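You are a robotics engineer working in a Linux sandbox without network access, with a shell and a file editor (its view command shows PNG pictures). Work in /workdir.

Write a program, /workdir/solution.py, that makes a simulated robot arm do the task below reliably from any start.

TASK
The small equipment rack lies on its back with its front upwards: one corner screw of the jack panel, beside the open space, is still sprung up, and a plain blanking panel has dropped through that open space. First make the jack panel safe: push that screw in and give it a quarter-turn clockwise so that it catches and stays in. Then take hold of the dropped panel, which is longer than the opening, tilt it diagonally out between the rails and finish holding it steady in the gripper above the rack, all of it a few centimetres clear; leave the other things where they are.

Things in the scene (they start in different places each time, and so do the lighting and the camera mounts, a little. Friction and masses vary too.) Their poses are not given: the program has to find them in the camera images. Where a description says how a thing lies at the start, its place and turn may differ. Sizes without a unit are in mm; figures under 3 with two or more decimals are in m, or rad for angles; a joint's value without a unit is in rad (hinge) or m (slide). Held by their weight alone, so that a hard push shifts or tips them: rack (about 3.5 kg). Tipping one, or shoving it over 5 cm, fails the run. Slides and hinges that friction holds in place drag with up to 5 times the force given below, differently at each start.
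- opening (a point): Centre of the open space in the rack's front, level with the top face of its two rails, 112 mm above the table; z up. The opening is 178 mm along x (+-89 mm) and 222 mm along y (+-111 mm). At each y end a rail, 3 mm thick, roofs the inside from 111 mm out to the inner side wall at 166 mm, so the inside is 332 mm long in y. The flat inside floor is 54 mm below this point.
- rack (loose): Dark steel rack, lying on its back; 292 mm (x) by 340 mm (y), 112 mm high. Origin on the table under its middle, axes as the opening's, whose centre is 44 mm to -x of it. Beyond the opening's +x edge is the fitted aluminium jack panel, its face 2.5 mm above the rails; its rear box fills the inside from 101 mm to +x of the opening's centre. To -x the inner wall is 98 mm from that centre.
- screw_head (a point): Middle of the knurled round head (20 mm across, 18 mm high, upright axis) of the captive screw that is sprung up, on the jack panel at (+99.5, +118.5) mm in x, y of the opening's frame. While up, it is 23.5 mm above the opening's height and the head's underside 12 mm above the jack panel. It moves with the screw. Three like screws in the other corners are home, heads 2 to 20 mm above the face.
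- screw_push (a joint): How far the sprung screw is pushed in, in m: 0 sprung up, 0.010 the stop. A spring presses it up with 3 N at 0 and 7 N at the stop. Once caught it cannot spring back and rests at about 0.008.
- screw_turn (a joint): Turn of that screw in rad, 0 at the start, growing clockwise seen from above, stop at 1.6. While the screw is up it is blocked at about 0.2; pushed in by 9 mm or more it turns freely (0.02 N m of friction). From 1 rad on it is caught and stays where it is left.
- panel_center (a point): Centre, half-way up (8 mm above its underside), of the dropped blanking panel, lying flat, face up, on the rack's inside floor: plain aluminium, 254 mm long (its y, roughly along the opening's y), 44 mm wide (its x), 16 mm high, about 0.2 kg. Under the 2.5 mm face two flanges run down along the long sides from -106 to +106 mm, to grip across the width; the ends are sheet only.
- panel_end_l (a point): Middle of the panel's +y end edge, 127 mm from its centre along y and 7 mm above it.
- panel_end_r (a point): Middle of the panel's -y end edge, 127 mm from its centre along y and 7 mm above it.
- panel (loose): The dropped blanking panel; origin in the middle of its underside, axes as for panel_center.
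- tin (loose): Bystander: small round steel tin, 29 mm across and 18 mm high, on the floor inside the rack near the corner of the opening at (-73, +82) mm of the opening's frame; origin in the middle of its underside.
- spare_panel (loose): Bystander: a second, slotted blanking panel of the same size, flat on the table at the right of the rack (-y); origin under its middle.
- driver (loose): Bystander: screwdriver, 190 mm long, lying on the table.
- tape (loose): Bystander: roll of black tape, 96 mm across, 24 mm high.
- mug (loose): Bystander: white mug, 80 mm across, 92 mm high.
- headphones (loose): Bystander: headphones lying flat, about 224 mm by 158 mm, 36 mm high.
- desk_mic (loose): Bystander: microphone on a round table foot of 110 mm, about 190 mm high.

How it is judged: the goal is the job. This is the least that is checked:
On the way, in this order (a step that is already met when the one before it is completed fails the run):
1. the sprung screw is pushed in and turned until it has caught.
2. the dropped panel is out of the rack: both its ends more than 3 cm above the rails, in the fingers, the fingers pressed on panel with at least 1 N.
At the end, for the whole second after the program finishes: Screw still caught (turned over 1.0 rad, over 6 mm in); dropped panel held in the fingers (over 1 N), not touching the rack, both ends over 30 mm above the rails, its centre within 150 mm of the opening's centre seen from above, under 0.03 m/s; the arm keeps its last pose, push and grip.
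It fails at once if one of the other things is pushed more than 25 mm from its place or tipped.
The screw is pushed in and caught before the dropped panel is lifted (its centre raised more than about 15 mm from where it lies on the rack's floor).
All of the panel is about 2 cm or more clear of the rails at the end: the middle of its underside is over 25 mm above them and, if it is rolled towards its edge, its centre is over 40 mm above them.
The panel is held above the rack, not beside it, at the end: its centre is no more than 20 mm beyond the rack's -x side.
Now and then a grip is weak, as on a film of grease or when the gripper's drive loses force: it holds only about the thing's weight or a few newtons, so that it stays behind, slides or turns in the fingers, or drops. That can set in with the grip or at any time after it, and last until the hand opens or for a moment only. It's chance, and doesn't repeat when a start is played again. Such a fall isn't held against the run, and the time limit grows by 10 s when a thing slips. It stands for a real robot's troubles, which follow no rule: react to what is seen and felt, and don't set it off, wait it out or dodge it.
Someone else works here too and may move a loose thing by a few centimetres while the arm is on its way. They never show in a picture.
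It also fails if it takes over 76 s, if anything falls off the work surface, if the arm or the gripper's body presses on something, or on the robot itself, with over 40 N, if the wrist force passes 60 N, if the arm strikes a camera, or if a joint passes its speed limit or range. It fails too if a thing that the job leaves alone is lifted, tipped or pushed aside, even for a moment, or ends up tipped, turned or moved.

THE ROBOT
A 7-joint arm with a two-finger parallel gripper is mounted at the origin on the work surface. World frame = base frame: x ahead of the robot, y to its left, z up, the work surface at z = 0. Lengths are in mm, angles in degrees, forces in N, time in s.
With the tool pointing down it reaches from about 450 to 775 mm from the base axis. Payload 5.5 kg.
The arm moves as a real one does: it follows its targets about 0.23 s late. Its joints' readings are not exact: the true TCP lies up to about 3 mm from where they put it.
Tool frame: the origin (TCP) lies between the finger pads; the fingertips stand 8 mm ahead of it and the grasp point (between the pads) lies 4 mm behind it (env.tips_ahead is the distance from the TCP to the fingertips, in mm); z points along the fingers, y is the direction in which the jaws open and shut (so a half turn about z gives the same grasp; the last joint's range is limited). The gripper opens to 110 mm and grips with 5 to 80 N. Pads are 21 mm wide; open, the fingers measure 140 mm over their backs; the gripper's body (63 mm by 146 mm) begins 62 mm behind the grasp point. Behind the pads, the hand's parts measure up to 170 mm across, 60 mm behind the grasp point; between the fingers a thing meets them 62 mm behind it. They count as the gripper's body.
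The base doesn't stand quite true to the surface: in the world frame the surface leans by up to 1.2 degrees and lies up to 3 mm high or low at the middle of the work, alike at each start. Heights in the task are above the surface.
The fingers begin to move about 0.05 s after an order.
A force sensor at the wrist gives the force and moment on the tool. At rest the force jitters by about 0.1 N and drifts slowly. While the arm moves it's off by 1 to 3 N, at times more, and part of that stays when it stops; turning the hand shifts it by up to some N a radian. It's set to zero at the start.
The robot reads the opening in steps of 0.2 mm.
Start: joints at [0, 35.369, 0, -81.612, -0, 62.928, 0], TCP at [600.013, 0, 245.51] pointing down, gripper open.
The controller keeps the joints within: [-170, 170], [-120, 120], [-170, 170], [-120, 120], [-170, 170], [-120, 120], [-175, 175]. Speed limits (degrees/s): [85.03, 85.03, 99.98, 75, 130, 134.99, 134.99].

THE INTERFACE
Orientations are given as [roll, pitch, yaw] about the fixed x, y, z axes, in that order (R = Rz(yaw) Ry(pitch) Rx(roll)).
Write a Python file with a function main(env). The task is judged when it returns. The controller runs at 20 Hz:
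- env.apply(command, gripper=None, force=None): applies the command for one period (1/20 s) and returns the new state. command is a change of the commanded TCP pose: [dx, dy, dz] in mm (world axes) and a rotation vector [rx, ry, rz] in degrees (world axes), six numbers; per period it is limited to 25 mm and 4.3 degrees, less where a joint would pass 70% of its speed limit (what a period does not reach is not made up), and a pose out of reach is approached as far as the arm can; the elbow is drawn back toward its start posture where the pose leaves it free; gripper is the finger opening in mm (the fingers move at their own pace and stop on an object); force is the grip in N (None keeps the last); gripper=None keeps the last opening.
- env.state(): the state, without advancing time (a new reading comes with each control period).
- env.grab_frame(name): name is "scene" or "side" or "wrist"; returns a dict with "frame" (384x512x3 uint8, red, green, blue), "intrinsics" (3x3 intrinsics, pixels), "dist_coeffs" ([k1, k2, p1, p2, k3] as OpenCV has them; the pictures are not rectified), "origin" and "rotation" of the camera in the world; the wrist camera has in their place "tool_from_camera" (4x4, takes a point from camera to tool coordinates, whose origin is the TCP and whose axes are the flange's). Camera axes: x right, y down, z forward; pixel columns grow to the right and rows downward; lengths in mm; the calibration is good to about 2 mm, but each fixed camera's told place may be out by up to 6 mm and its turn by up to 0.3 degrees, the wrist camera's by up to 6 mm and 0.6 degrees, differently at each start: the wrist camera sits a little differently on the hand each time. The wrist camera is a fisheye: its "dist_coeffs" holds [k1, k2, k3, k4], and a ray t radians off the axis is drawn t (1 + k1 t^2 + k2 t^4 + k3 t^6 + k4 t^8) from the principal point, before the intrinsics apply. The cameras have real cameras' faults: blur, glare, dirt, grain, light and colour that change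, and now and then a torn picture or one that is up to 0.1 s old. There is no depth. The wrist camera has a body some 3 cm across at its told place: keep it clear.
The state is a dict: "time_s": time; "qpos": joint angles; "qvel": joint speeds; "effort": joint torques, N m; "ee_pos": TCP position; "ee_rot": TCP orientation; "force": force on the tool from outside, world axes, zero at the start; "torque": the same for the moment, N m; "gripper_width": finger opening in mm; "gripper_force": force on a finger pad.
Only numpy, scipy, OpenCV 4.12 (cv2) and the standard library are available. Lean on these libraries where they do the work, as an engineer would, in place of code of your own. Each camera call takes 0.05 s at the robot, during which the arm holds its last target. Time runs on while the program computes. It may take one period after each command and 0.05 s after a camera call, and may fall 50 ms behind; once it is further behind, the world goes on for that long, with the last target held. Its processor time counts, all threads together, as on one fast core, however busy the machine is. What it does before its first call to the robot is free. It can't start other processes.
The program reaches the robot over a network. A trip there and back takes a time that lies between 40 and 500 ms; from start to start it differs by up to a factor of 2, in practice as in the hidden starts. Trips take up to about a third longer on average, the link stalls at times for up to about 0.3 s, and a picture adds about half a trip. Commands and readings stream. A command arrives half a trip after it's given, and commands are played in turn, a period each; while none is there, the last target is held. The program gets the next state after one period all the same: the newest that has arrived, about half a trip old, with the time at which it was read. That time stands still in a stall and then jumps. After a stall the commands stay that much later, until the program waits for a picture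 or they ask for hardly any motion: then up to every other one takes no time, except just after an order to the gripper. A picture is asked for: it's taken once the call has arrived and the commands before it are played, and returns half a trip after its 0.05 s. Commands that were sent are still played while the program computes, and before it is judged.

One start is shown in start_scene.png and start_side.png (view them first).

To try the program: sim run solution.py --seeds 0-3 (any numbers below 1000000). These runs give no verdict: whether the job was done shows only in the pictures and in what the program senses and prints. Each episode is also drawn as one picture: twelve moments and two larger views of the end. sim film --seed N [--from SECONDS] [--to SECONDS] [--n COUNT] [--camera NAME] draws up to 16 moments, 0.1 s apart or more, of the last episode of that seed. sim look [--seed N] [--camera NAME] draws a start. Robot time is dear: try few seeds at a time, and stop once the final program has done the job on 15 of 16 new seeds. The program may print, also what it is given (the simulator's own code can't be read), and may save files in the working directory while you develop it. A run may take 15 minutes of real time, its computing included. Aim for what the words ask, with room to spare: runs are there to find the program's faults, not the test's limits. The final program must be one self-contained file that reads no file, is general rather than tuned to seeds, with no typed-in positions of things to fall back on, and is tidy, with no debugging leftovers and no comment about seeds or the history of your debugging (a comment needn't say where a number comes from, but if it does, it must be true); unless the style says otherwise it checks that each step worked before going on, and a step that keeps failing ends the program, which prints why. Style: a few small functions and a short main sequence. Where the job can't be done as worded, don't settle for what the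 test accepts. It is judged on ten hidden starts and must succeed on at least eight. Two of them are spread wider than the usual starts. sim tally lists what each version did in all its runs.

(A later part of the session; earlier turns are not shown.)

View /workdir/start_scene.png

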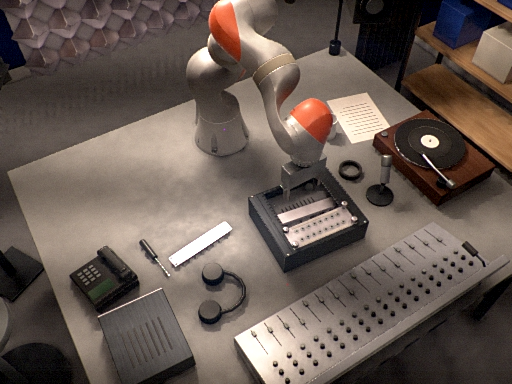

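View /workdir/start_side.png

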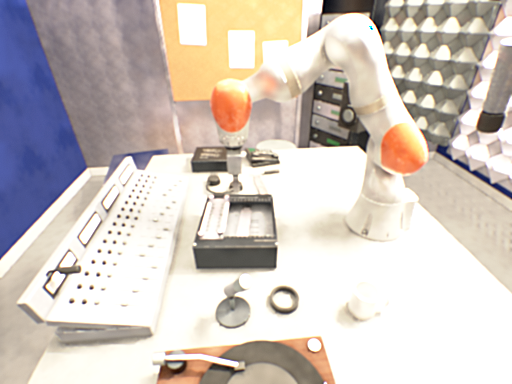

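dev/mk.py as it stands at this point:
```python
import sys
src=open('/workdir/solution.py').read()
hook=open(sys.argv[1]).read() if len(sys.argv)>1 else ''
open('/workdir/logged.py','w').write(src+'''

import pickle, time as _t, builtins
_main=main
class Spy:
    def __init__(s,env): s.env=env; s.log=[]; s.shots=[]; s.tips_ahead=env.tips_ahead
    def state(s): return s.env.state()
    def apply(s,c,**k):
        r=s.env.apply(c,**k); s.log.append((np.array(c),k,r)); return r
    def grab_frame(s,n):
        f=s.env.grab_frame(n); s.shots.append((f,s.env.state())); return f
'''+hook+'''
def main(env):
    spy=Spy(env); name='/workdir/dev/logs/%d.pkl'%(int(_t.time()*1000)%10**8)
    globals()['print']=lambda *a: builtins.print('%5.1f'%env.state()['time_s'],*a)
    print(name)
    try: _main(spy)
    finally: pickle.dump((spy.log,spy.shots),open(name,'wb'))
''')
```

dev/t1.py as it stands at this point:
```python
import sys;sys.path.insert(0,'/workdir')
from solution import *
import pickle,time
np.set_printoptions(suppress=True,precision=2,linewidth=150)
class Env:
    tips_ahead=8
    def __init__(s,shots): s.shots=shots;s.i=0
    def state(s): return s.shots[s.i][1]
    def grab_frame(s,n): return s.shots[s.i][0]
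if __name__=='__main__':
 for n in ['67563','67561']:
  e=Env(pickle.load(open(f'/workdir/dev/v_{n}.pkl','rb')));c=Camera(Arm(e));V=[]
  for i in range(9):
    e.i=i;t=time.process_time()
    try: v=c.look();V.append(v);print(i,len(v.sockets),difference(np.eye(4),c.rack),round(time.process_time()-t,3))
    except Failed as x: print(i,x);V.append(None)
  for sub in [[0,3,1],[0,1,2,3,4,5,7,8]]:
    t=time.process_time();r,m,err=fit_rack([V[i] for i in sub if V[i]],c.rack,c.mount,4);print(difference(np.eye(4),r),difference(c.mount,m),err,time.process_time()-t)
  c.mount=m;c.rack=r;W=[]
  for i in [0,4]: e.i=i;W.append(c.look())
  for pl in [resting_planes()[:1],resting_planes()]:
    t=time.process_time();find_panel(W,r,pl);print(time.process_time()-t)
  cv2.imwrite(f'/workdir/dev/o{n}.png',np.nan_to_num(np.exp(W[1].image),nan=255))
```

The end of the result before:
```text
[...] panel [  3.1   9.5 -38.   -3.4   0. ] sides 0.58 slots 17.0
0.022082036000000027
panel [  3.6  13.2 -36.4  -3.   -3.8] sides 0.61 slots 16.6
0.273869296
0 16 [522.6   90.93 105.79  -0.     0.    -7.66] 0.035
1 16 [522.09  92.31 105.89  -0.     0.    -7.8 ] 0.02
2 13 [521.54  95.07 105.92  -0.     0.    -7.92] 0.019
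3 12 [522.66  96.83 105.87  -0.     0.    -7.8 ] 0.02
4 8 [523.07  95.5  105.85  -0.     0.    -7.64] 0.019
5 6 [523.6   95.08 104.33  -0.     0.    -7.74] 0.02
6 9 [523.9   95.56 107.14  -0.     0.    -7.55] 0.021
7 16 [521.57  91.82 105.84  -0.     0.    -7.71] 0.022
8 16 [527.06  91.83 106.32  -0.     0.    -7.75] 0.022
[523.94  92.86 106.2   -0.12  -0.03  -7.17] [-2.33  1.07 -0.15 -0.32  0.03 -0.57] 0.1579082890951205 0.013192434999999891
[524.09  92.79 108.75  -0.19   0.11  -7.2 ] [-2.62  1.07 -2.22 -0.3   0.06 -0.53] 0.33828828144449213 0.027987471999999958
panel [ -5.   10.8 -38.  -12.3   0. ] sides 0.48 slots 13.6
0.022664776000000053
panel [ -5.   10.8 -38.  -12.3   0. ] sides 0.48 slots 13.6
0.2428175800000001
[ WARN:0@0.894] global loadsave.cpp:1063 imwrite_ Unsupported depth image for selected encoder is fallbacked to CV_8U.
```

```bash
cd /workdir; python3 dev/mk.py; sim run logged.py --seeds 0
```

```text
seed 0: ran (45.01 s, 0.57 s of it while the program computed)
  peaks (forces smoothed over 0.04 s; joint_speed as a share of its limit): {'wrist_N': 20.91, 'joint_speed': 0.51}
  printed:
      0.0 /workdir/dev/logs/13490778.pkl
      4.7 calibrated 0.12 [-2.05  3.    1.28  0.31  0.25 -0.35] rack [ 5.7487e+02 -1.7660e+01  1.0827e+02  0.0000e+00  2.3000e-01  7.4200e+00]
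      7.5 touch 0.6189263098810898
     17.8 turned [  0.1  -0.    0.6  -0.4  -0.  -93.4]
     24.6 touch None
     30.1 panel [  3.9   9.8 -38.   -3.4   0. ] sides 0.60 slots 17.9
     32.0 panel [  3.6  10.5 -38.   -3.1   0. ] sides 0.59 slots 6.0
     35.1 in hand [-0.6  0.5 -3.6  0.1 -1.2] [14.4] [13.8] 43.456 [ 0.4 -1.4  2.2]
     36.1 in hand [-0.3 -1.1 -7.4 -0.  -1.7] [14.5] [13.1] 43.456 [ 0.9 -1.3 -2.6]
     37.3 in hand [-0.4 -1.3 -7.1 -0.  -1.9] [15.7] [14.2] 43.456 [ 1.2 -1.5 -2.7]
     38.8 in hand [-0.5 -1.3 -7.2  0.1 -1.9] [14.7] [13.1] 43.456 [ 1.2 -1.3 -2.8]
     40.7 in hand [-0.5 -1.4 -6.9  0.1 -1.7] [15.2] [13.7] 43.456 [ 1.  -1.1 -2.5]
     42.1 in hand [-0.1 -0.9 -7.9 -0.1 -1.8] [13.9] [12.2] 43.456 [ 1.1 -1.3 -2.9]
     43.7 in hand [ 0.4 -1.3 -8.2 -0.3 -1.4] [12.9] [11.1] 43.456 [ 0.9 -1.2 -2.9]
seed 0 drawn, picture: /workdir/pics/film_5_0.png
1 run
```

View /workdir/pics/film_5_0.png

```bash
cd /workdir; cat > dev/dump.py <<'E'
import pickle,sys,numpy as np
np.set_printoptions(suppress=True,precision=2,linewidth=170,sign=' ',floatmode='fixed')
log,shots=pickle.load(open(f'/workdir/dev/logs/{sys.argv[1]}.pkl','rb'))
a,b=float(sys.argv[2]),float(sys.argv[3]);k=int(sys.argv[4]) if len(sys.argv)>4 else 1
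p=log[0][2]['ee_pos'].copy()
for i,(c,g,s) in enumerate(log):
    p=p+c[:3]
    if a<=s['time_s']<=b and (i%k==0 or g): print('%5.2f'%s['time_s'],'cz %.2f'%p[2],s['ee_pos'],'%.1f'%s['ee_rot'][2],s['force'],s['torque'],'%.1f %.1f'%(s['gripper_width'],s['gripper_force']),g or '')
E
python3 dev/dump.py 13490778 6 20 2;python3 dev/dump.py 13490778 33.5 36.2 2
cat > dev/shots.py <<'E'
import pickle,sys,numpy as np,cv2
log,shots=pickle.load(open(f'/workdir/dev/logs/{sys.argv[1]}.pkl','rb'))
a=int(sys.argv[2]) if len(sys.argv)>2 else 0
im=[]
for i,(f,s) in list(enumerate(shots))[a:a+16]:
    x=np.ascontiguousarray(f['frame'][:310,40:460,::-1]);cv2.putText(x,'%d %.1f'%(i,s['time_s']),(5,20),0,.6,(0,255,255),2);im.append(x)
while len(im)%4: im.append(im[0]*0)
cv2.imwrite('/workdir/dev/m.png',np.vstack([np.hstack(im[i:i+4]) for i in range(0,len(im),4)]))
E
python3 dev/shots.py 13490778
```

View /workdir/dev/m.png

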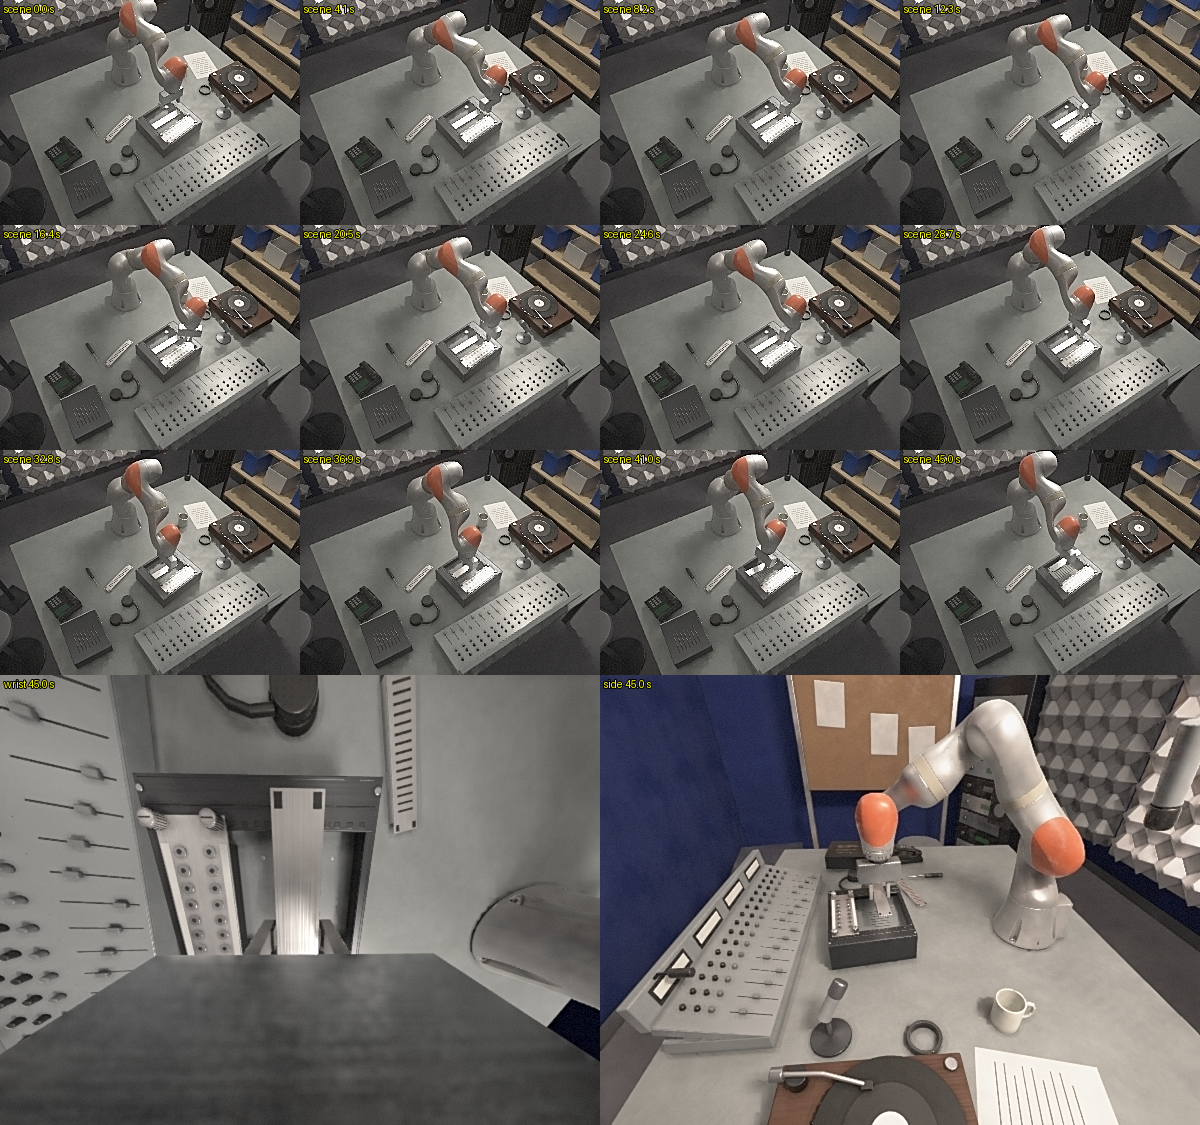

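```text
 6.05 cz 157.41 [ 658.42  112.68  157.38] -172.6 [-0.23  0.02  0.07] [ 0.00 -0.01  0.00] 0.4 0.0 
 6.16 cz 157.11 [ 658.42  112.70  157.41] -172.6 [-0.17  0.10  0.01] [ 0.00 -0.00 -0.00] 0.4 0.0 
 6.26 cz 156.42 [ 658.42  112.70  157.37] -172.6 [-0.21  0.08  0.02] [ 0.01 -0.00  0.00] 0.4 0.0 
 6.35 cz 155.44 [ 658.41  112.67  157.30] -172.6 [-0.21  0.10  0.19] [ 0.00 -0.01  0.00] 0.4 0.0 
 6.44 cz 154.46 [ 658.42  112.68  157.09] -172.6 [-0.28  0.13 -0.01] [ 0.01 -0.01 -0.00] 0.4 0.0 
 6.55 cz 153.47 [ 658.40  112.69  156.51] -172.6 [-0.41 -0.13  0.08] [ 0.01  0.00 -0.00] 0.4 0.0 
 6.64 cz 152.49 [ 658.42  112.68  155.81] -172.6 [-0.12  0.02  0.17] [ 0.01  0.00 -0.00] 0.4 0.0 
 6.76 cz 151.51 [ 658.40  112.66  154.75] -172.6 [-0.27  0.12  0.19] [ 0.01  0.00 -0.01] 0.4 0.0 
 6.84 cz 150.52 [ 658.39  112.64  153.96] -172.6 [-0.18  0.10  0.11] [ 0.01 -0.00 -0.00] 0.4 0.0 
 6.95 cz 149.54 [ 658.42  112.63  152.93] -172.6 [-0.37  0.24  0.24] [ 0.01  0.01 -0.00] 0.4 0.0 
 7.05 cz 148.56 [ 658.38  112.63  151.94] -172.6 [-0.25 -0.07  0.13] [ 0.01  0.00 -0.00] 0.4 0.0 
 7.16 cz 147.57 [ 658.40  112.59  150.89] -172.6 [-0.18  0.51  0.47] [ 0.01  0.00 -0.00] 0.4 0.0 
 7.26 cz 146.59 [ 658.39  112.58  149.89] -172.6 [-0.25  0.32 -0.11] [ 0.01 -0.00 -0.00] 0.4 0.0 
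 7.34 cz 145.61 [ 658.39  112.59  149.08] -172.6 [ 0.10 -0.07 -0.02] [ 0.00 -0.00  0.00] 0.4 0.0 
 7.45 cz 144.62 [ 658.38  112.61  148.01] -172.6 [-0.20  0.23  0.09] [ 0.00 -0.00 -0.00] 0.4 0.0 
 7.55 cz 143.64 [ 658.41  112.60  147.15] -172.6 [-0.50  0.01  2.93] [-0.05  0.10 -0.01] 0.4 1.5 
 7.66 cz 146.29 [ 658.43  112.55  146.10] -172.6 [-0.80 -0.04  3.29] [-0.05  0.11  0.00] 0.4 1.7 
 7.74 cz 150.71 [ 658.41  112.54  145.26] -172.6 [-0.80  0.14  3.50] [-0.04  0.12 -0.00] 0.4 1.8 
 7.85 cz 151.59 [ 658.38  112.51  145.10] -172.6 [-0.46  0.17  3.14] [-0.02  0.10 -0.00] 0.4 1.8 
 7.95 cz 151.59 [ 658.37  112.58  146.82] -172.6 [-0.92  0.50  2.78] [ 0.04  0.13 -0.00] 0.4 1.4 
 8.06 cz 151.59 [ 658.41  112.52  149.15] -172.6 [-0.08  0.29 -0.05] [ 0.01  0.00 -0.00] 0.4 0.0 
 8.14 cz 151.59 [ 658.43  112.54  150.29] -172.6 [-0.33  0.08  0.18] [ 0.01 -0.01 -0.00] 0.4 0.0 
 8.25 cz 151.59 [ 658.42  112.51  151.02] -172.6 [-0.14 -0.05  0.14] [ 0.01 -0.00 -0.00] 0.4 0.0 
 8.57 cz 151.59 [ 658.36  112.52  151.52] -172.6 [-0.23  0.01  0.00] [ 0.01  0.00  0.00] 0.4 0.0 {'gripper': 38}
 8.68 cz 151.59 [ 658.39  112.48  151.58] -172.6 [-0.25  0.10 -0.04] [ 0.00  0.00 -0.01] 0.4 0.0 
 8.77 cz 151.59 [ 658.42  112.48  151.60] -172.6 [-0.21  0.07 -0.02] [ 0.00 -0.00  0.00] 20.4 0.0 
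 8.87 cz 151.59 [ 658.41  112.53  151.60] -172.6 [-0.26  0.10 -0.04] [ 0.01  0.00 -0.01] 35.8 0.0 
 8.97 cz 151.07 [ 658.41  112.46  151.61] -172.6 [-0.17 -0.03 -0.06] [ 0.00 -0.00 -0.00] 37.9 0.0 
 9.07 cz 148.43 [ 658.38  112.50  151.60] -172.6 [-0.21  0.04 -0.13] [ 0.01  0.00 -0.00] 38.1 0.0 
 9.17 cz 143.68 [ 658.42  112.47  151.48] -172.6 [-0.19  0.05  0.17] [ 0.01  0.00  0.00] 38.1 0.0 
 9.28 cz 138.93 [ 658.41  112.45  150.38] -172.6 [-0.15  0.01  0.50] [ 0.01  0.00 -0.00] 38.1 0.0 
 9.38 cz 136.29 [ 658.47  112.48  148.25] -172.6 [-0.11  0.13  0.50] [ 0.01  0.00  0.00] 38.1 0.0 
 9.45 cz 135.76 [ 658.45  112.53  145.54] -172.6 [-0.21  0.14  0.42] [ 0.01  0.01 -0.00] 38.1 0.0 
 9.57 cz 135.76 [ 658.41  112.46  140.90] -172.6 [ 0.03 -0.00 -0.36] [ 0.00  0.01 -0.00] 38.1 0.0 
 9.66 cz 135.76 [ 658.39  112.49  138.64] -172.6 [ 0.01 -0.35 -0.04] [ 0.00 -0.00 -0.00] 38.1 0.0 
 9.78 cz 135.76 [ 658.37  112.43  136.91] -172.6 [-0.23 -0.04 -0.08] [-0.00  0.00 -0.00] 38.1 0.0 
 9.88 cz 135.76 [ 658.41  112.43  136.29] -172.6 [-0.25  0.03  0.05] [-0.00 -0.00 -0.00] 38.1 0.0 
 9.98 cz 135.76 [ 658.38  112.47  135.95] -172.6 [-0.30  0.02  0.07] [-0.00 -0.00 -0.00] 38.1 0.0 
10.08 cz 135.76 [ 658.42  112.47  135.86] -172.6 [-0.18  0.05  0.14] [-0.00  0.00 -0.01] 38.1 0.0 
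10.17 cz 135.76 [ 658.42  112.43  135.80] -172.6 [-0.33  0.01  0.21] [-0.00 -0.00 -0.01] 38.1 0.0 {'gripper': 0, 'force': 30}
10.26 cz 135.76 [ 658.42  112.44  135.80] -172.6 [-0.30 -0.01  0.18] [-0.00  0.01 -0.00] 38.1 0.0 
10.37 cz 135.76 [ 658.41  112.45  135.77] -172.6 [-0.30 -0.08  0.24] [-0.01  0.01  0.00] 31.1 0.0 
10.47 cz 135.76 [ 658.40  112.56  135.78] -172.6 [-0.44  1.13  0.61] [ 0.24  0.06 -0.00] 19.0 30.0 
10.57 cz 135.76 [ 658.42  112.52  135.79] -172.6 [-0.53  1.17  0.55] [ 0.23  0.05 -0.01] 19.0 30.0 
10.68 cz 135.65 [ 658.38  112.58  135.77] -172.6 [-0.42  1.31  0.58] [ 0.23  0.05 -0.01] 19.0 30.0 
10.78 cz 135.07 [ 658.40  112.61  135.79] -172.6 [-0.45  1.29  0.55] [ 0.23  0.06 -0.00] 19.0 30.0 
10.87 cz 134.03 [ 658.41  112.57  135.77] -172.6 [-0.50  1.24  0.74] [ 0.23  0.06 -0.00] 19.0 30.0 
10.97 cz 132.88 [ 658.39  112.60  135.68] -172.6 [-1.03  1.02  2.89] [ 0.21  0.17 -0.00] 19.0 30.0 
11.08 cz 131.72 [ 658.41  112.57  135.25] -172.6 [-1.18  0.97  2.75] [ 0.20  0.20 -0.01] 19.0 30.0 
11.16 cz 130.57 [ 658.43  112.55  134.76] -172.6 [-1.52  1.20  2.98] [ 0.19  0.21 -0.00] 19.0 30.0 
11.27 cz 129.42 [ 658.42  112.59  133.74] -172.6 [-1.50  0.97  3.54] [ 0.17  0.22 -0.01] 19.0 30.0 
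11.38 cz 128.61 [ 658.43  112.54  132.60] -172.6 [-1.56  0.68  3.80] [ 0.15  0.25 -0.01] 19.0 30.0 
11.47 cz 128.26 [ 658.41  112.56  131.52] -172.6 [-1.47  0.80  3.77] [ 0.14  0.25 -0.00] 19.0 30.0 
11.56 cz 128.26 [ 658.40  112.53  130.60] -172.6 [-1.72  0.71  4.73] [ 0.11  0.27 -0.00] 19.0 30.0 
11.68 cz 128.26 [ 658.44  112.59  129.53] -172.6 [-1.59  0.56  5.29] [ 0.10  0.28 -0.01] 19.0 30.0 
11.78 cz 128.26 [ 658.44  112.53  128.98] -172.6 [-1.56  0.60  5.36] [ 0.09  0.29 -0.00] 19.0 30.0 
11.88 cz 128.26 [ 658.41  112.53  128.68] -172.6 [-1.70  0.58  5.26] [ 0.09  0.30 -0.01] 19.0 30.0 
11.97 cz 128.26 [ 658.40  112.51  128.52] -172.6 [-1.55  0.52  5.36] [ 0.09  0.31 -0.00] 19.0 30.0 
12.07 cz 128.26 [ 658.43  112.55  128.51] -172.6 [-1.61  0.73  5.39] [ 0.08  0.30 -0.00] 19.0 30.0 
12.18 cz 128.26 [ 658.44  112.49  128.49] -172.6 [-1.63  0.57  5.42] [ 0.08  0.31  0.00] 19.0 30.0 
12.28 cz 128.20 [ 658.42  112.54  128.45] -172.6 [-1.60  0.56  5.38] [ 0.08  0.31 -0.00] 19.0 30.0 
12.38 cz 128.07 [ 658.43  112.54  128.47] -172.6 [-1.67  0.71  5.33] [ 0.08  0.31  0.00] 19.0 30.0 
12.47 cz 127.87 [ 658.44  112.53  128.46] -172.6 [-1.73  0.72  5.56] [ 0.08  0.31 -0.00] 19.0 30.0 
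12.57 cz 127.67 [ 658.42  112.52  128.40] -172.6 [-1.63  0.69  5.53] [ 0.08  0.31 -0.00] 19.0 30.0 
12.68 cz 127.48 [ 658.44  112.48  128.27] -172.6 [-1.67  0.61  5.47] [ 0.08  0.31 -0.00] 19.0 30.0 
12.78 cz 127.28 [ 658.44  112.50  128.14] -172.6 [-1.71  0.69  5.53] [ 0.08  0.32 -0.00] 19.0 30.0 
12.88 cz 127.08 [ 658.43  112.55  127.94] -172.6 [-1.69  0.69  5.76] [ 0.07  0.32 -0.00] 19.0 30.0 
12.97 cz 126.89 [ 658.44  112.54  127.80] -172.6 [-1.58  0.55  5.82] [ 0.07  0.32 -0.00] 19.0 30.0 
13.07 cz 126.69 [ 658.41  112.54  127.55] -172.6 [-1.53  0.58  5.76] [ 0.06  0.32 -0.00] 19.0 30.0 
13.16 cz 126.50 [ 658.42  112.55  127.42] -172.6 [-1.63  0.50  5.96] [ 0.05  0.32 -0.00] 19.0 30.0 
13.28 cz 126.30 [ 658.42  112.52  127.17] -172.6 [-1.79  0.42  5.95] [ 0.05  0.33  0.00] 19.0 30.0 
13.38 cz 126.10 [ 658.40  112.54  126.95] -172.6 [-1.76  0.47  6.04] [ 0.05  0.34 -0.00] 19.0 30.0 
13.46 cz 125.91 [ 658.41  112.55  126.82] -172.6 [-1.92  0.56  6.23] [ 0.05  0.34 -0.01] 19.0 30.0 
13.57 cz 125.71 [ 658.44  112.54  126.63] -172.6 [-1.91  0.41  6.14] [ 0.05  0.35 -0.00] 19.0 30.0 
13.68 cz 125.51 [ 658.41  112.50  126.39] -172.6 [-1.91  0.45  6.37] [ 0.03  0.35 -0.01] 19.0 30.0 
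13.78 cz 125.32 [ 658.42  112.51  126.23] -172.6 [-1.95  0.34  6.48] [ 0.04  0.36  0.00] 19.0 30.0 
13.87 cz 125.12 [ 658.41  112.54  126.04] -172.6 [-2.02  0.31  6.54] [ 0.02  0.36 -0.01] 19.0 30.0 
13.97 cz 124.92 [ 658.42  112.55  125.84] -172.6 [-2.21  0.29  6.88] [ 0.00  0.36 -0.00] 19.0 30.0 
14.05 cz 124.73 [ 658.41  112.45  125.68] -172.6 [-2.13  0.35  6.64] [-0.01  0.36 -0.00] 19.0 30.0 
14.18 cz 124.53 [ 658.44  112.49  125.50] -172.6 [-2.87  0.17 10.19] [-0.05  0.52 -0.01] 19.0 30.0 
14.26 cz 124.53 [ 658.50  112.52  125.48] -172.6 [-3.55 -0.11 12.74] [-0.08  0.67 -0.01] 19.0 30.0 
14.37 cz 124.53 [ 658.53  112.50  125.38] -172.6 [-4.51 -0.17 16.15] [-0.11  0.85 -0.00] 19.0 30.0 
14.47 cz 124.53 [ 658.54  112.54  125.35] -172.6 [-5.01 -0.36 18.21] [-0.14  0.97 -0.00] 19.0 30.0 
14.57 cz 124.53 [ 658.55  112.51  125.29] -172.6 [-5.35 -0.41 19.33] [-0.14  1.04 -0.00] 19.0 30.0 
14.68 cz 124.53 [ 658.58  112.52  125.29] -172.6 [-5.52 -0.41 19.67] [-0.14  1.07 -0.01] 19.0 30.0 
14.77 cz 124.53 [ 658.55  112.48  125.27] -172.6 [-5.51 -0.39 19.89] [-0.15  1.09 -0.01] 19.0 30.0 
14.88 cz 124.53 [ 658.54  112.50  125.27] -172.6 [-5.72 -0.46 19.86] [-0.14  1.09 -0.00] 19.0 30.0 
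14.96 cz 124.53 [ 658.55  112.55  125.27] -172.8 [-5.76 -0.08 20.03] [-0.08  1.10  0.04] 19.0 30.0 
15.07 cz 124.53 [ 658.56  112.52  125.27] -173.9 [-5.81  0.03 20.28] [-0.10  1.10  0.05] 19.0 30.0 
15.15 cz 124.53 [ 658.53  112.54  125.26] -175.3 [-6.13  0.18 20.02] [-0.10  1.10  0.04] 19.0 30.0 
15.28 cz 124.53 [ 658.52  112.52  125.23] -178.6 [-5.49 -0.34 20.04] [-0.13  1.12  0.04] 19.0 30.0 
15.38 cz 124.53 [ 658.51  112.51  125.23] 178.3 [-5.19 -0.86 20.39] [-0.15  1.11  0.04] 19.0 30.0 
15.48 cz 124.53 [ 658.51  112.54  125.23] 174.6 [-5.70 -0.52 20.58] [-0.17  1.10  0.04] 19.0 30.0 
15.58 cz 124.53 [ 658.53  112.49  125.22] 171.2 [-5.21 -1.29 20.08] [-0.17  1.09  0.05] 19.0 30.0 
15.68 cz 124.53 [ 658.53  112.49  125.20] 168.0 [-4.38 -0.72 19.79] [-0.17  1.08  0.05] 19.0 30.0 
15.78 cz 124.53 [ 658.54  112.51  125.23] 164.2 [-4.60 -0.34 19.72] [-0.19  1.08  0.05] 19.0 30.0 
15.87 cz 124.53 [ 658.51  112.52  125.22] 161.3 [-4.71 -0.36 19.43] [-0.20  1.08  0.05] 19.0 30.0 
15.97 cz 124.53 [ 658.53  112.49  125.22] 157.5 [-4.86 -0.53 19.47] [-0.20  1.07  0.05] 19.0 30.0 
16.07 cz 124.53 [ 658.51  112.46  125.20] 154.0 [-4.49 -1.12 19.80] [-0.21  1.07  0.05] 19.0 30.0 
16.17 cz 124.53 [ 658.54  112.44  125.23] 150.8 [-4.93 -1.34 19.42] [-0.22  1.08  0.05] 19.0 30.0 
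16.27 cz 124.53 [ 658.54  112.46  125.23] 147.0 [-4.57 -1.53 19.22] [-0.23  1.07  0.05] 19.0 30.0 
16.38 cz 124.53 [ 658.52  112.49  125.23] 143.5 [-5.14 -1.82 19.23] [-0.23  1.08  0.05] 19.0 30.0 
16.40 cz 124.53 [ 658.50  112.44  125.20] 142.7 [-5.40 -1.73 19.52] [-0.23  1.07  0.05] 19.0 30.0 
16.57 cz 124.53 [ 658.53  112.44  125.21] 136.8 [-4.79 -1.27 19.24] [-0.25  1.07  0.04] 19.0 30.0 
16.66 cz 124.53 [ 658.51  112.49  125.21] 134.0 [-4.84 -1.31 19.24] [-0.25  1.07  0.05] 19.0 30.0 
16.77 cz 124.53 [ 658.50  112.48  125.20] 130.6 [-4.96 -1.50 19.07] [-0.25  1.08  0.05] 19.0 30.0 
16.87 cz 124.53 [ 658.49  112.47  125.19] 127.3 [-4.25 -1.83 19.09] [-0.25  1.08  0.05] 19.0 30.0 
16.98 cz 124.53 [ 658.51  112.43  125.19] 123.3 [-4.37 -1.80 19.10] [-0.26  1.08  0.06] 19.0 30.0 
17.06 cz 124.53 [ 658.50  112.48  125.21] 120.7 [-4.35 -2.34 19.36] [-0.26  1.09  0.05] 19.0 30.0 
17.18 cz 124.53 [ 658.49  112.47  125.17] 116.4 [-4.99 -1.64 18.84] [-0.27  1.10  0.05] 19.0 30.0 
17.27 cz 124.53 [ 658.49  112.44  125.19] 113.5 [-4.67 -2.24 19.11] [-0.27  1.10  0.06] 19.0 30.0 
17.37 cz 124.53 [ 658.47  112.44  125.18] 110.0 [-4.64 -2.24 18.40] [-0.28  1.10  0.05] 19.0 30.0 
17.47 cz 124.53 [ 658.49  112.45  125.17] 106.5 [-4.44 -2.37 18.28] [-0.29  1.11  0.05] 19.0 30.0 
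17.57 cz 124.53 [ 658.49  112.43  125.18] 103.0 [-4.92 -1.13 17.71] [-0.28  1.10  0.06] 19.0 30.0 
17.68 cz 124.53 [ 658.50  112.41  125.18] 98.9 [-5.47 -1.94 18.65] [-0.29  1.11  0.06] 19.0 30.0 
17.77 cz 124.53 [ 658.48  112.43  125.17] 95.7 [-5.07 -2.20 18.42] [-0.28  1.12  0.05] 19.0 30.0 
17.88 cz 124.53 [ 658.49  112.46  125.19] 92.2 [-3.74 -3.78 16.34] [-1.07  1.38  0.39] 19.0 30.0 {'gripper': 38}
17.97 cz 124.53 [ 658.28  111.77  124.96] 89.1 [-6.08 -9.50 16.70] [-1.72  1.62  0.07] 19.0 30.0 
18.07 cz 124.53 [ 658.40  112.10  124.77] 86.0 [ 1.20 -0.70  0.11] [-0.03 -0.05  0.01] 26.0 0.0 
18.16 cz 124.53 [ 658.37  112.46  124.51] 84.5 [ 0.83 -1.61 -0.29] [-0.04 -0.04 -0.00] 35.8 0.0 
18.27 cz 126.03 [ 658.35  112.48  124.49] 83.5 [ 0.87 -1.68 -0.02] [-0.06 -0.04  0.01] 37.9 0.0 
18.37 cz 133.53 [ 658.36  112.47  124.52] 83.1 [ 0.95 -1.81  0.22] [-0.06 -0.04  0.02] 38.1 0.0 
18.47 cz 145.53 [ 658.34  112.44  124.54] 82.9 [ 1.01 -1.77 -0.33] [-0.06 -0.05  0.01] 38.1 0.0 
18.57 cz 153.03 [ 658.29  112.47  125.94] 82.8 [ 0.71 -1.51 -0.54] [-0.06 -0.04  0.01] 38.1 0.0 
18.65 cz 154.53 [ 658.25  112.42  129.13] 82.8 [ 0.66 -1.28 -1.64] [-0.05 -0.04  0.01] 38.1 0.0 
18.78 cz 154.53 [ 658.38  112.50  139.22] 82.8 [ 0.97 -1.43  0.69] [-0.05 -0.04  0.01] 38.1 0.0 
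18.86 cz 154.53 [ 658.45  112.49  144.85] 82.8 [ 1.11 -0.79  0.41] [-0.05 -0.04  0.01] 38.1 0.0 
18.98 cz 154.53 [ 658.48  112.51  150.47] 82.8 [ 0.81 -1.73  0.16] [-0.06 -0.04  0.01] 38.1 0.0 
19.07 cz 154.53 [ 658.42  112.48  152.57] 82.7 [ 0.71 -1.77  0.07] [-0.05 -0.04  0.01] 38.1 0.0 {'gripper': 0}
19.18 cz 154.53 [ 658.37  112.48  153.71] 82.7 [ 0.91 -1.45  0.16] [-0.05 -0.05  0.01] 38.1 0.0 
19.28 cz 154.53 [ 658.37  112.48  154.19] 82.7 [ 0.82 -1.51 -0.06] [-0.05 -0.05  0.01] 28.9 0.0 
19.38 cz 154.53 [ 658.34  112.46  154.34] 82.7 [ 0.86 -1.55 -0.26] [-0.05 -0.05  0.01] 5.4 0.0 
19.48 cz 154.38 [ 658.36  112.44  154.45] 82.7 [ 0.90 -1.57 -0.26] [-0.05 -0.04  0.01] 0.7 0.0 
19.57 cz 153.63 [ 658.36  112.45  154.50] 82.7 [ 1.01 -1.61 -0.03] [-0.05 -0.04  0.01] 0.4 0.0 
19.67 cz 152.27 [ 658.35  112.44  154.48] 82.8 [ 0.90 -1.37 -0.22] [-0.05 -0.04  0.01] 0.4 0.0 
19.77 cz 151.22 [ 658.37  112.47  154.37] 83.3 [ 0.99 -1.50 -0.01] [-0.06 -0.04  0.01] 0.4 0.0 
19.88 cz 150.76 [ 658.35  112.44  153.84] 85.3 [ 0.39 -2.04 -0.50] [-0.05 -0.05  0.01] 0.4 0.0 
19.97 cz 150.76 [ 658.37  112.42  153.04] 88.4 [ 0.98 -2.09  0.23] [-0.05 -0.04  0.01] 0.4 0.0 
33.50 cz 70.39 [576.94  -8.39  74.56] 94.0 [ 1.13 -1.05  0.30] [-0.04 -0.04  0.01] 64.1 0.0 
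33.59 cz 68.39 [576.95  -8.38  73.85] 94.0 [ 1.22 -1.27  0.30] [-0.05 -0.04  0.01] 64.1 0.0 
33.69 cz 66.99 [576.95  -8.39  72.64] 94.0 [ 1.15 -1.11  0.15] [-0.05 -0.04  0.01] 64.1 0.0 
33.79 cz 66.39 [576.93  -8.39  71.00] 94.0 [ 1.41 -1.56  0.44] [-0.05 -0.05  0.01] 64.1 0.0 
33.88 cz 66.39 [576.92  -8.37  69.44] 94.0 [ 1.22 -1.64  0.33] [-0.04 -0.04  0.01] 64.1 0.0 
33.99 cz 66.39 [576.90  -8.41  67.94] 94.0 [ 1.12 -1.58  0.09] [-0.05 -0.04  0.02] 64.1 0.0 
34.09 cz 66.39 [576.89  -8.40  67.13] 94.0 [ 1.09 -1.36  0.15] [-0.04 -0.04  0.01] 64.1 0.0 
34.19 cz 66.39 [576.90  -8.41  66.72] 94.0 [ 1.00 -1.42  0.05] [-0.05 -0.04  0.01] 64.1 0.0 {'gripper': 0, 'force': 40}
34.29 cz 66.39 [576.91  -8.39  66.52] 94.0 [ 1.03 -1.33  0.11] [-0.04 -0.04  0.02] 64.1 0.0 
34.39 cz 66.39 [576.92  -8.39  66.47] 94.0 [ 0.99 -1.36  0.17] [-0.05 -0.05  0.01] 47.0 0.0 
34.39 cz 66.39 [576.92  -8.39  66.47] 94.0 [ 0.99 -1.36  0.17] [-0.05 -0.05  0.01] 47.0 0.0 
34.58 cz 66.39 [576.91  -8.40  66.43] 94.0 [ 0.56 -1.42  1.69] [-0.05  0.05  0.04] 43.5 39.9 
34.69 cz 66.39 [576.90  -8.42  66.41] 94.0 [ 0.44 -1.39  2.04] [-0.05  0.06  0.04] 43.5 39.9 
35.20 cz 66.89 [576.91  -8.45  66.42] 94.0 [ 0.32 -1.49  2.21] [-0.08  0.07  0.04] 43.5 39.9 
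35.29 cz 69.39 [576.89  -8.50  66.41] 94.0 [ 0.36 -2.14  2.21] [-0.21  0.06  0.03] 43.5 39.9 
35.40 cz 72.89 [576.85  -8.44  66.47] 94.0 [ 1.03 -1.40 -2.98] [-0.05 -0.05  0.01] 43.5 39.9 
35.50 cz 74.39 [576.77  -8.38  67.28] 94.0 [ 0.97 -1.59 -2.92] [-0.05 -0.04  0.01] 43.5 39.9 
35.60 cz 74.39 [576.79  -8.37  69.27] 94.0 [ 0.92 -1.43 -2.85] [-0.05 -0.04  0.01] 43.5 39.9 
35.70 cz 74.39 [576.85  -8.35  71.48] 94.0 [ 0.93 -1.39 -2.72] [-0.05 -0.05  0.02] 43.5 39.9 
35.79 cz 74.39 [576.86  -8.33  72.87] 94.0 [ 1.11 -1.14 -2.64] [-0.05 -0.04  0.01] 43.5 39.9 
36.18 cz 74.39 [576.86  -8.37  74.23] 94.0 [ 0.92 -1.48 -2.67] [-0.05 -0.05  0.01] 43.5 39.9
```

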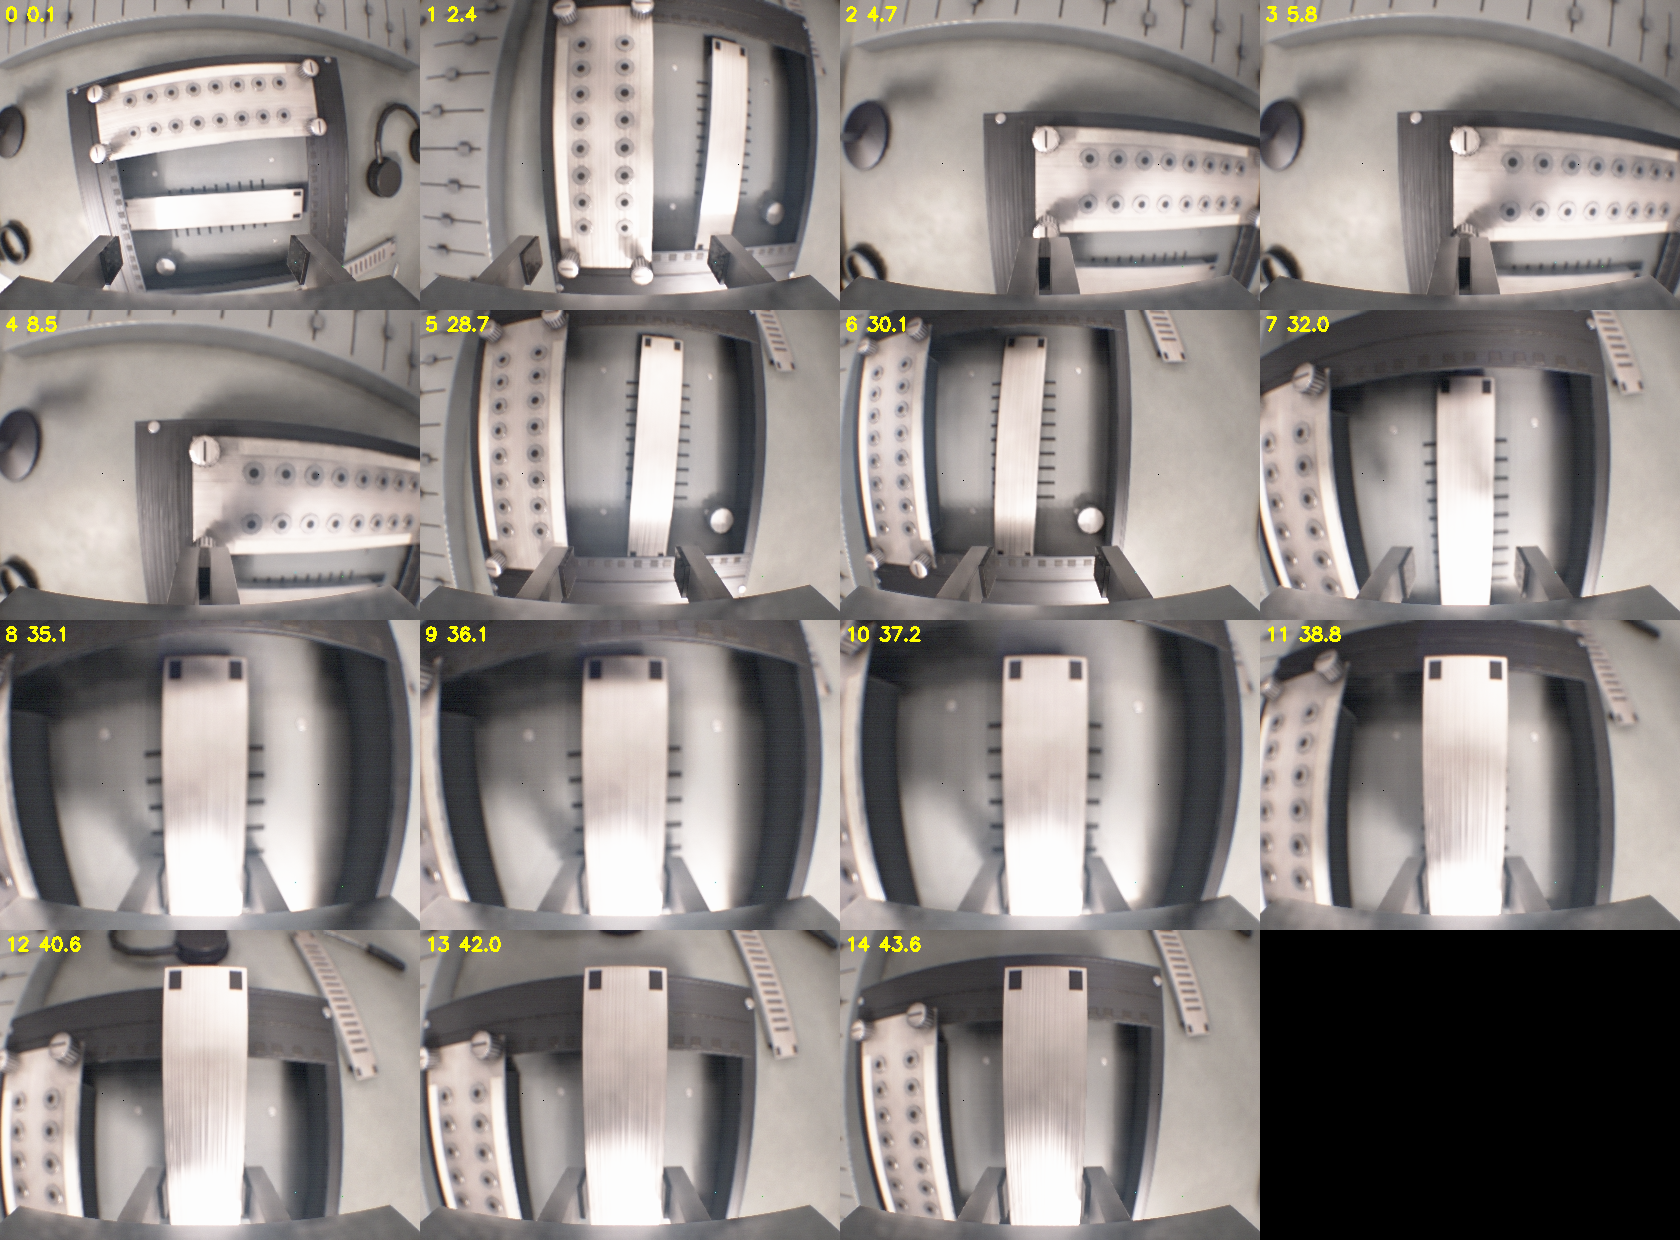

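```bash
cd /workdir; cat > dev/t2.py <<'E'
from t1 import *
log,shots=pickle.load(open('/workdir/dev/logs/13490778.pkl','rb'))
e=Env(shots);c=Camera(Arm(e));V=[]
for i in range(3): e.i=i;V.append(c.look())
c.rack,c.mount,_=fit_rack(V,c.rack,c.mount,4);c.mount=pose(z=.62)@c.mount;c.rack=c.rack@pose(z=-.62);print(difference(np.eye(4),c.rack))
for i in range(3,8): e.i=i;v=c.look();print(i,len(v.sockets),difference(np.eye(4),c.rack))
ims=[]
for i in [8,10,12,14]:
    e.i=i;v=c.snap();P=grid(np.arange(-30,30,.1),np.arange(-140,-60,.1),[0]).reshape(600,800,3)
    o=v.sample(transform(inv(v.camera)@v.tool@inv(GRASP),P));ims.append(np.nan_to_num(np.exp(o)).clip(0,255).astype(np.uint8))
    def edges(p,x0):
        g=np.gradient(cv2.GaussianBlur(np.exp(p)[None],(0,0),4)[0]);from scipy.signal import find_peaks
        return find_peaks(np.abs(g),height=np.nanmax(np.abs(g))*.2)[0]*.1+x0
    print(edges(o[:,190:230].mean(1),-30),edges(o[:,600:700].mean(1),-30),edges(o[130:160].mean(0),-140),edges(o[280:320].mean(0),-140))
cv2.imwrite('/workdir/dev/o.png',np.vstack([np.hstack(ims[:2]),np.hstack(ims[2:])]))
E
cd dev; python3 t2.py; python3 dump.py 13490778 17.7 18.1
```

```text
[574.86 -17.66 107.65   0.     0.23   7.42]
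3 16 [574.9  -17.89 107.46   0.     0.23   7.43]
4 16 [574.88 -17.86 107.63   0.     0.23   7.39]
5 16 [574.99 -17.46 108.13   0.     0.23   7.37]
6 16 [574.84 -17.49 108.83   0.     0.23   7.36]
7 10 [574.52 -18.63 109.4    0.     0.23   7.35]
[-22.1 -19.1 -12.7  12.1  18.3  21.4] [-29.4 -21.9  21.2] [-126.2 -123.1 -112.3] [-130.7 -126.  -112.5 -110.3]
[-22.1 -19.1 -12.8  12.2  18.2  21.4] [-29.1 -21.9  21.1  28.9] [-126.2 -123.1 -112.3] [-126.2]
[-21.9 -19.2 -12.7  12.   18.4  21. ] [-21.8  20.9] [-126.  -123.3 -112.2] [-126.1]
[-21.8 -19.5 -12.5  11.9  18.5  21. ] [20.8] [-125.8 -123.6 -111.9] [-133.8 -125.9]
17.72 cz 124.53 [ 658.49  112.44  125.18] 97.7 [-5.69 -1.89 18.57] [-0.29  1.11  0.06] 19.0 30.0 
17.77 cz 124.53 [ 658.48  112.43  125.17] 95.7 [-5.07 -2.20 18.42] [-0.28  1.12  0.05] 19.0 30.0 
17.82 cz 124.53 [ 658.48  112.44  125.15] 94.0 [-4.46 -2.68 18.71] [-0.32  1.12  0.35] 19.0 30.0 
17.88 cz 124.53 [ 658.49  112.46  125.19] 92.2 [-3.74 -3.78 16.34] [-1.07  1.38  0.39] 19.0 30.0 {'gripper': 38}
17.93 cz 124.53 [ 658.26  111.81  124.99] 90.4 [ -5.64 -10.19  16.20] [-1.75  1.55  0.06] 19.0 30.0 
17.97 cz 124.53 [ 658.28  111.77  124.96] 89.1 [-6.08 -9.50 16.70] [-1.72  1.62  0.07] 19.0 30.0 
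18.00 cz 124.53 [ 658.24  111.79  124.98] 88.0 [-6.64 -9.91 16.11] [-1.77  1.67  0.23] 19.0 30.0 
18.07 cz 124.53 [ 658.40  112.10  124.77] 86.0 [ 1.20 -0.70  0.11] [-0.03 -0.05  0.01] 26.0 0.0
```

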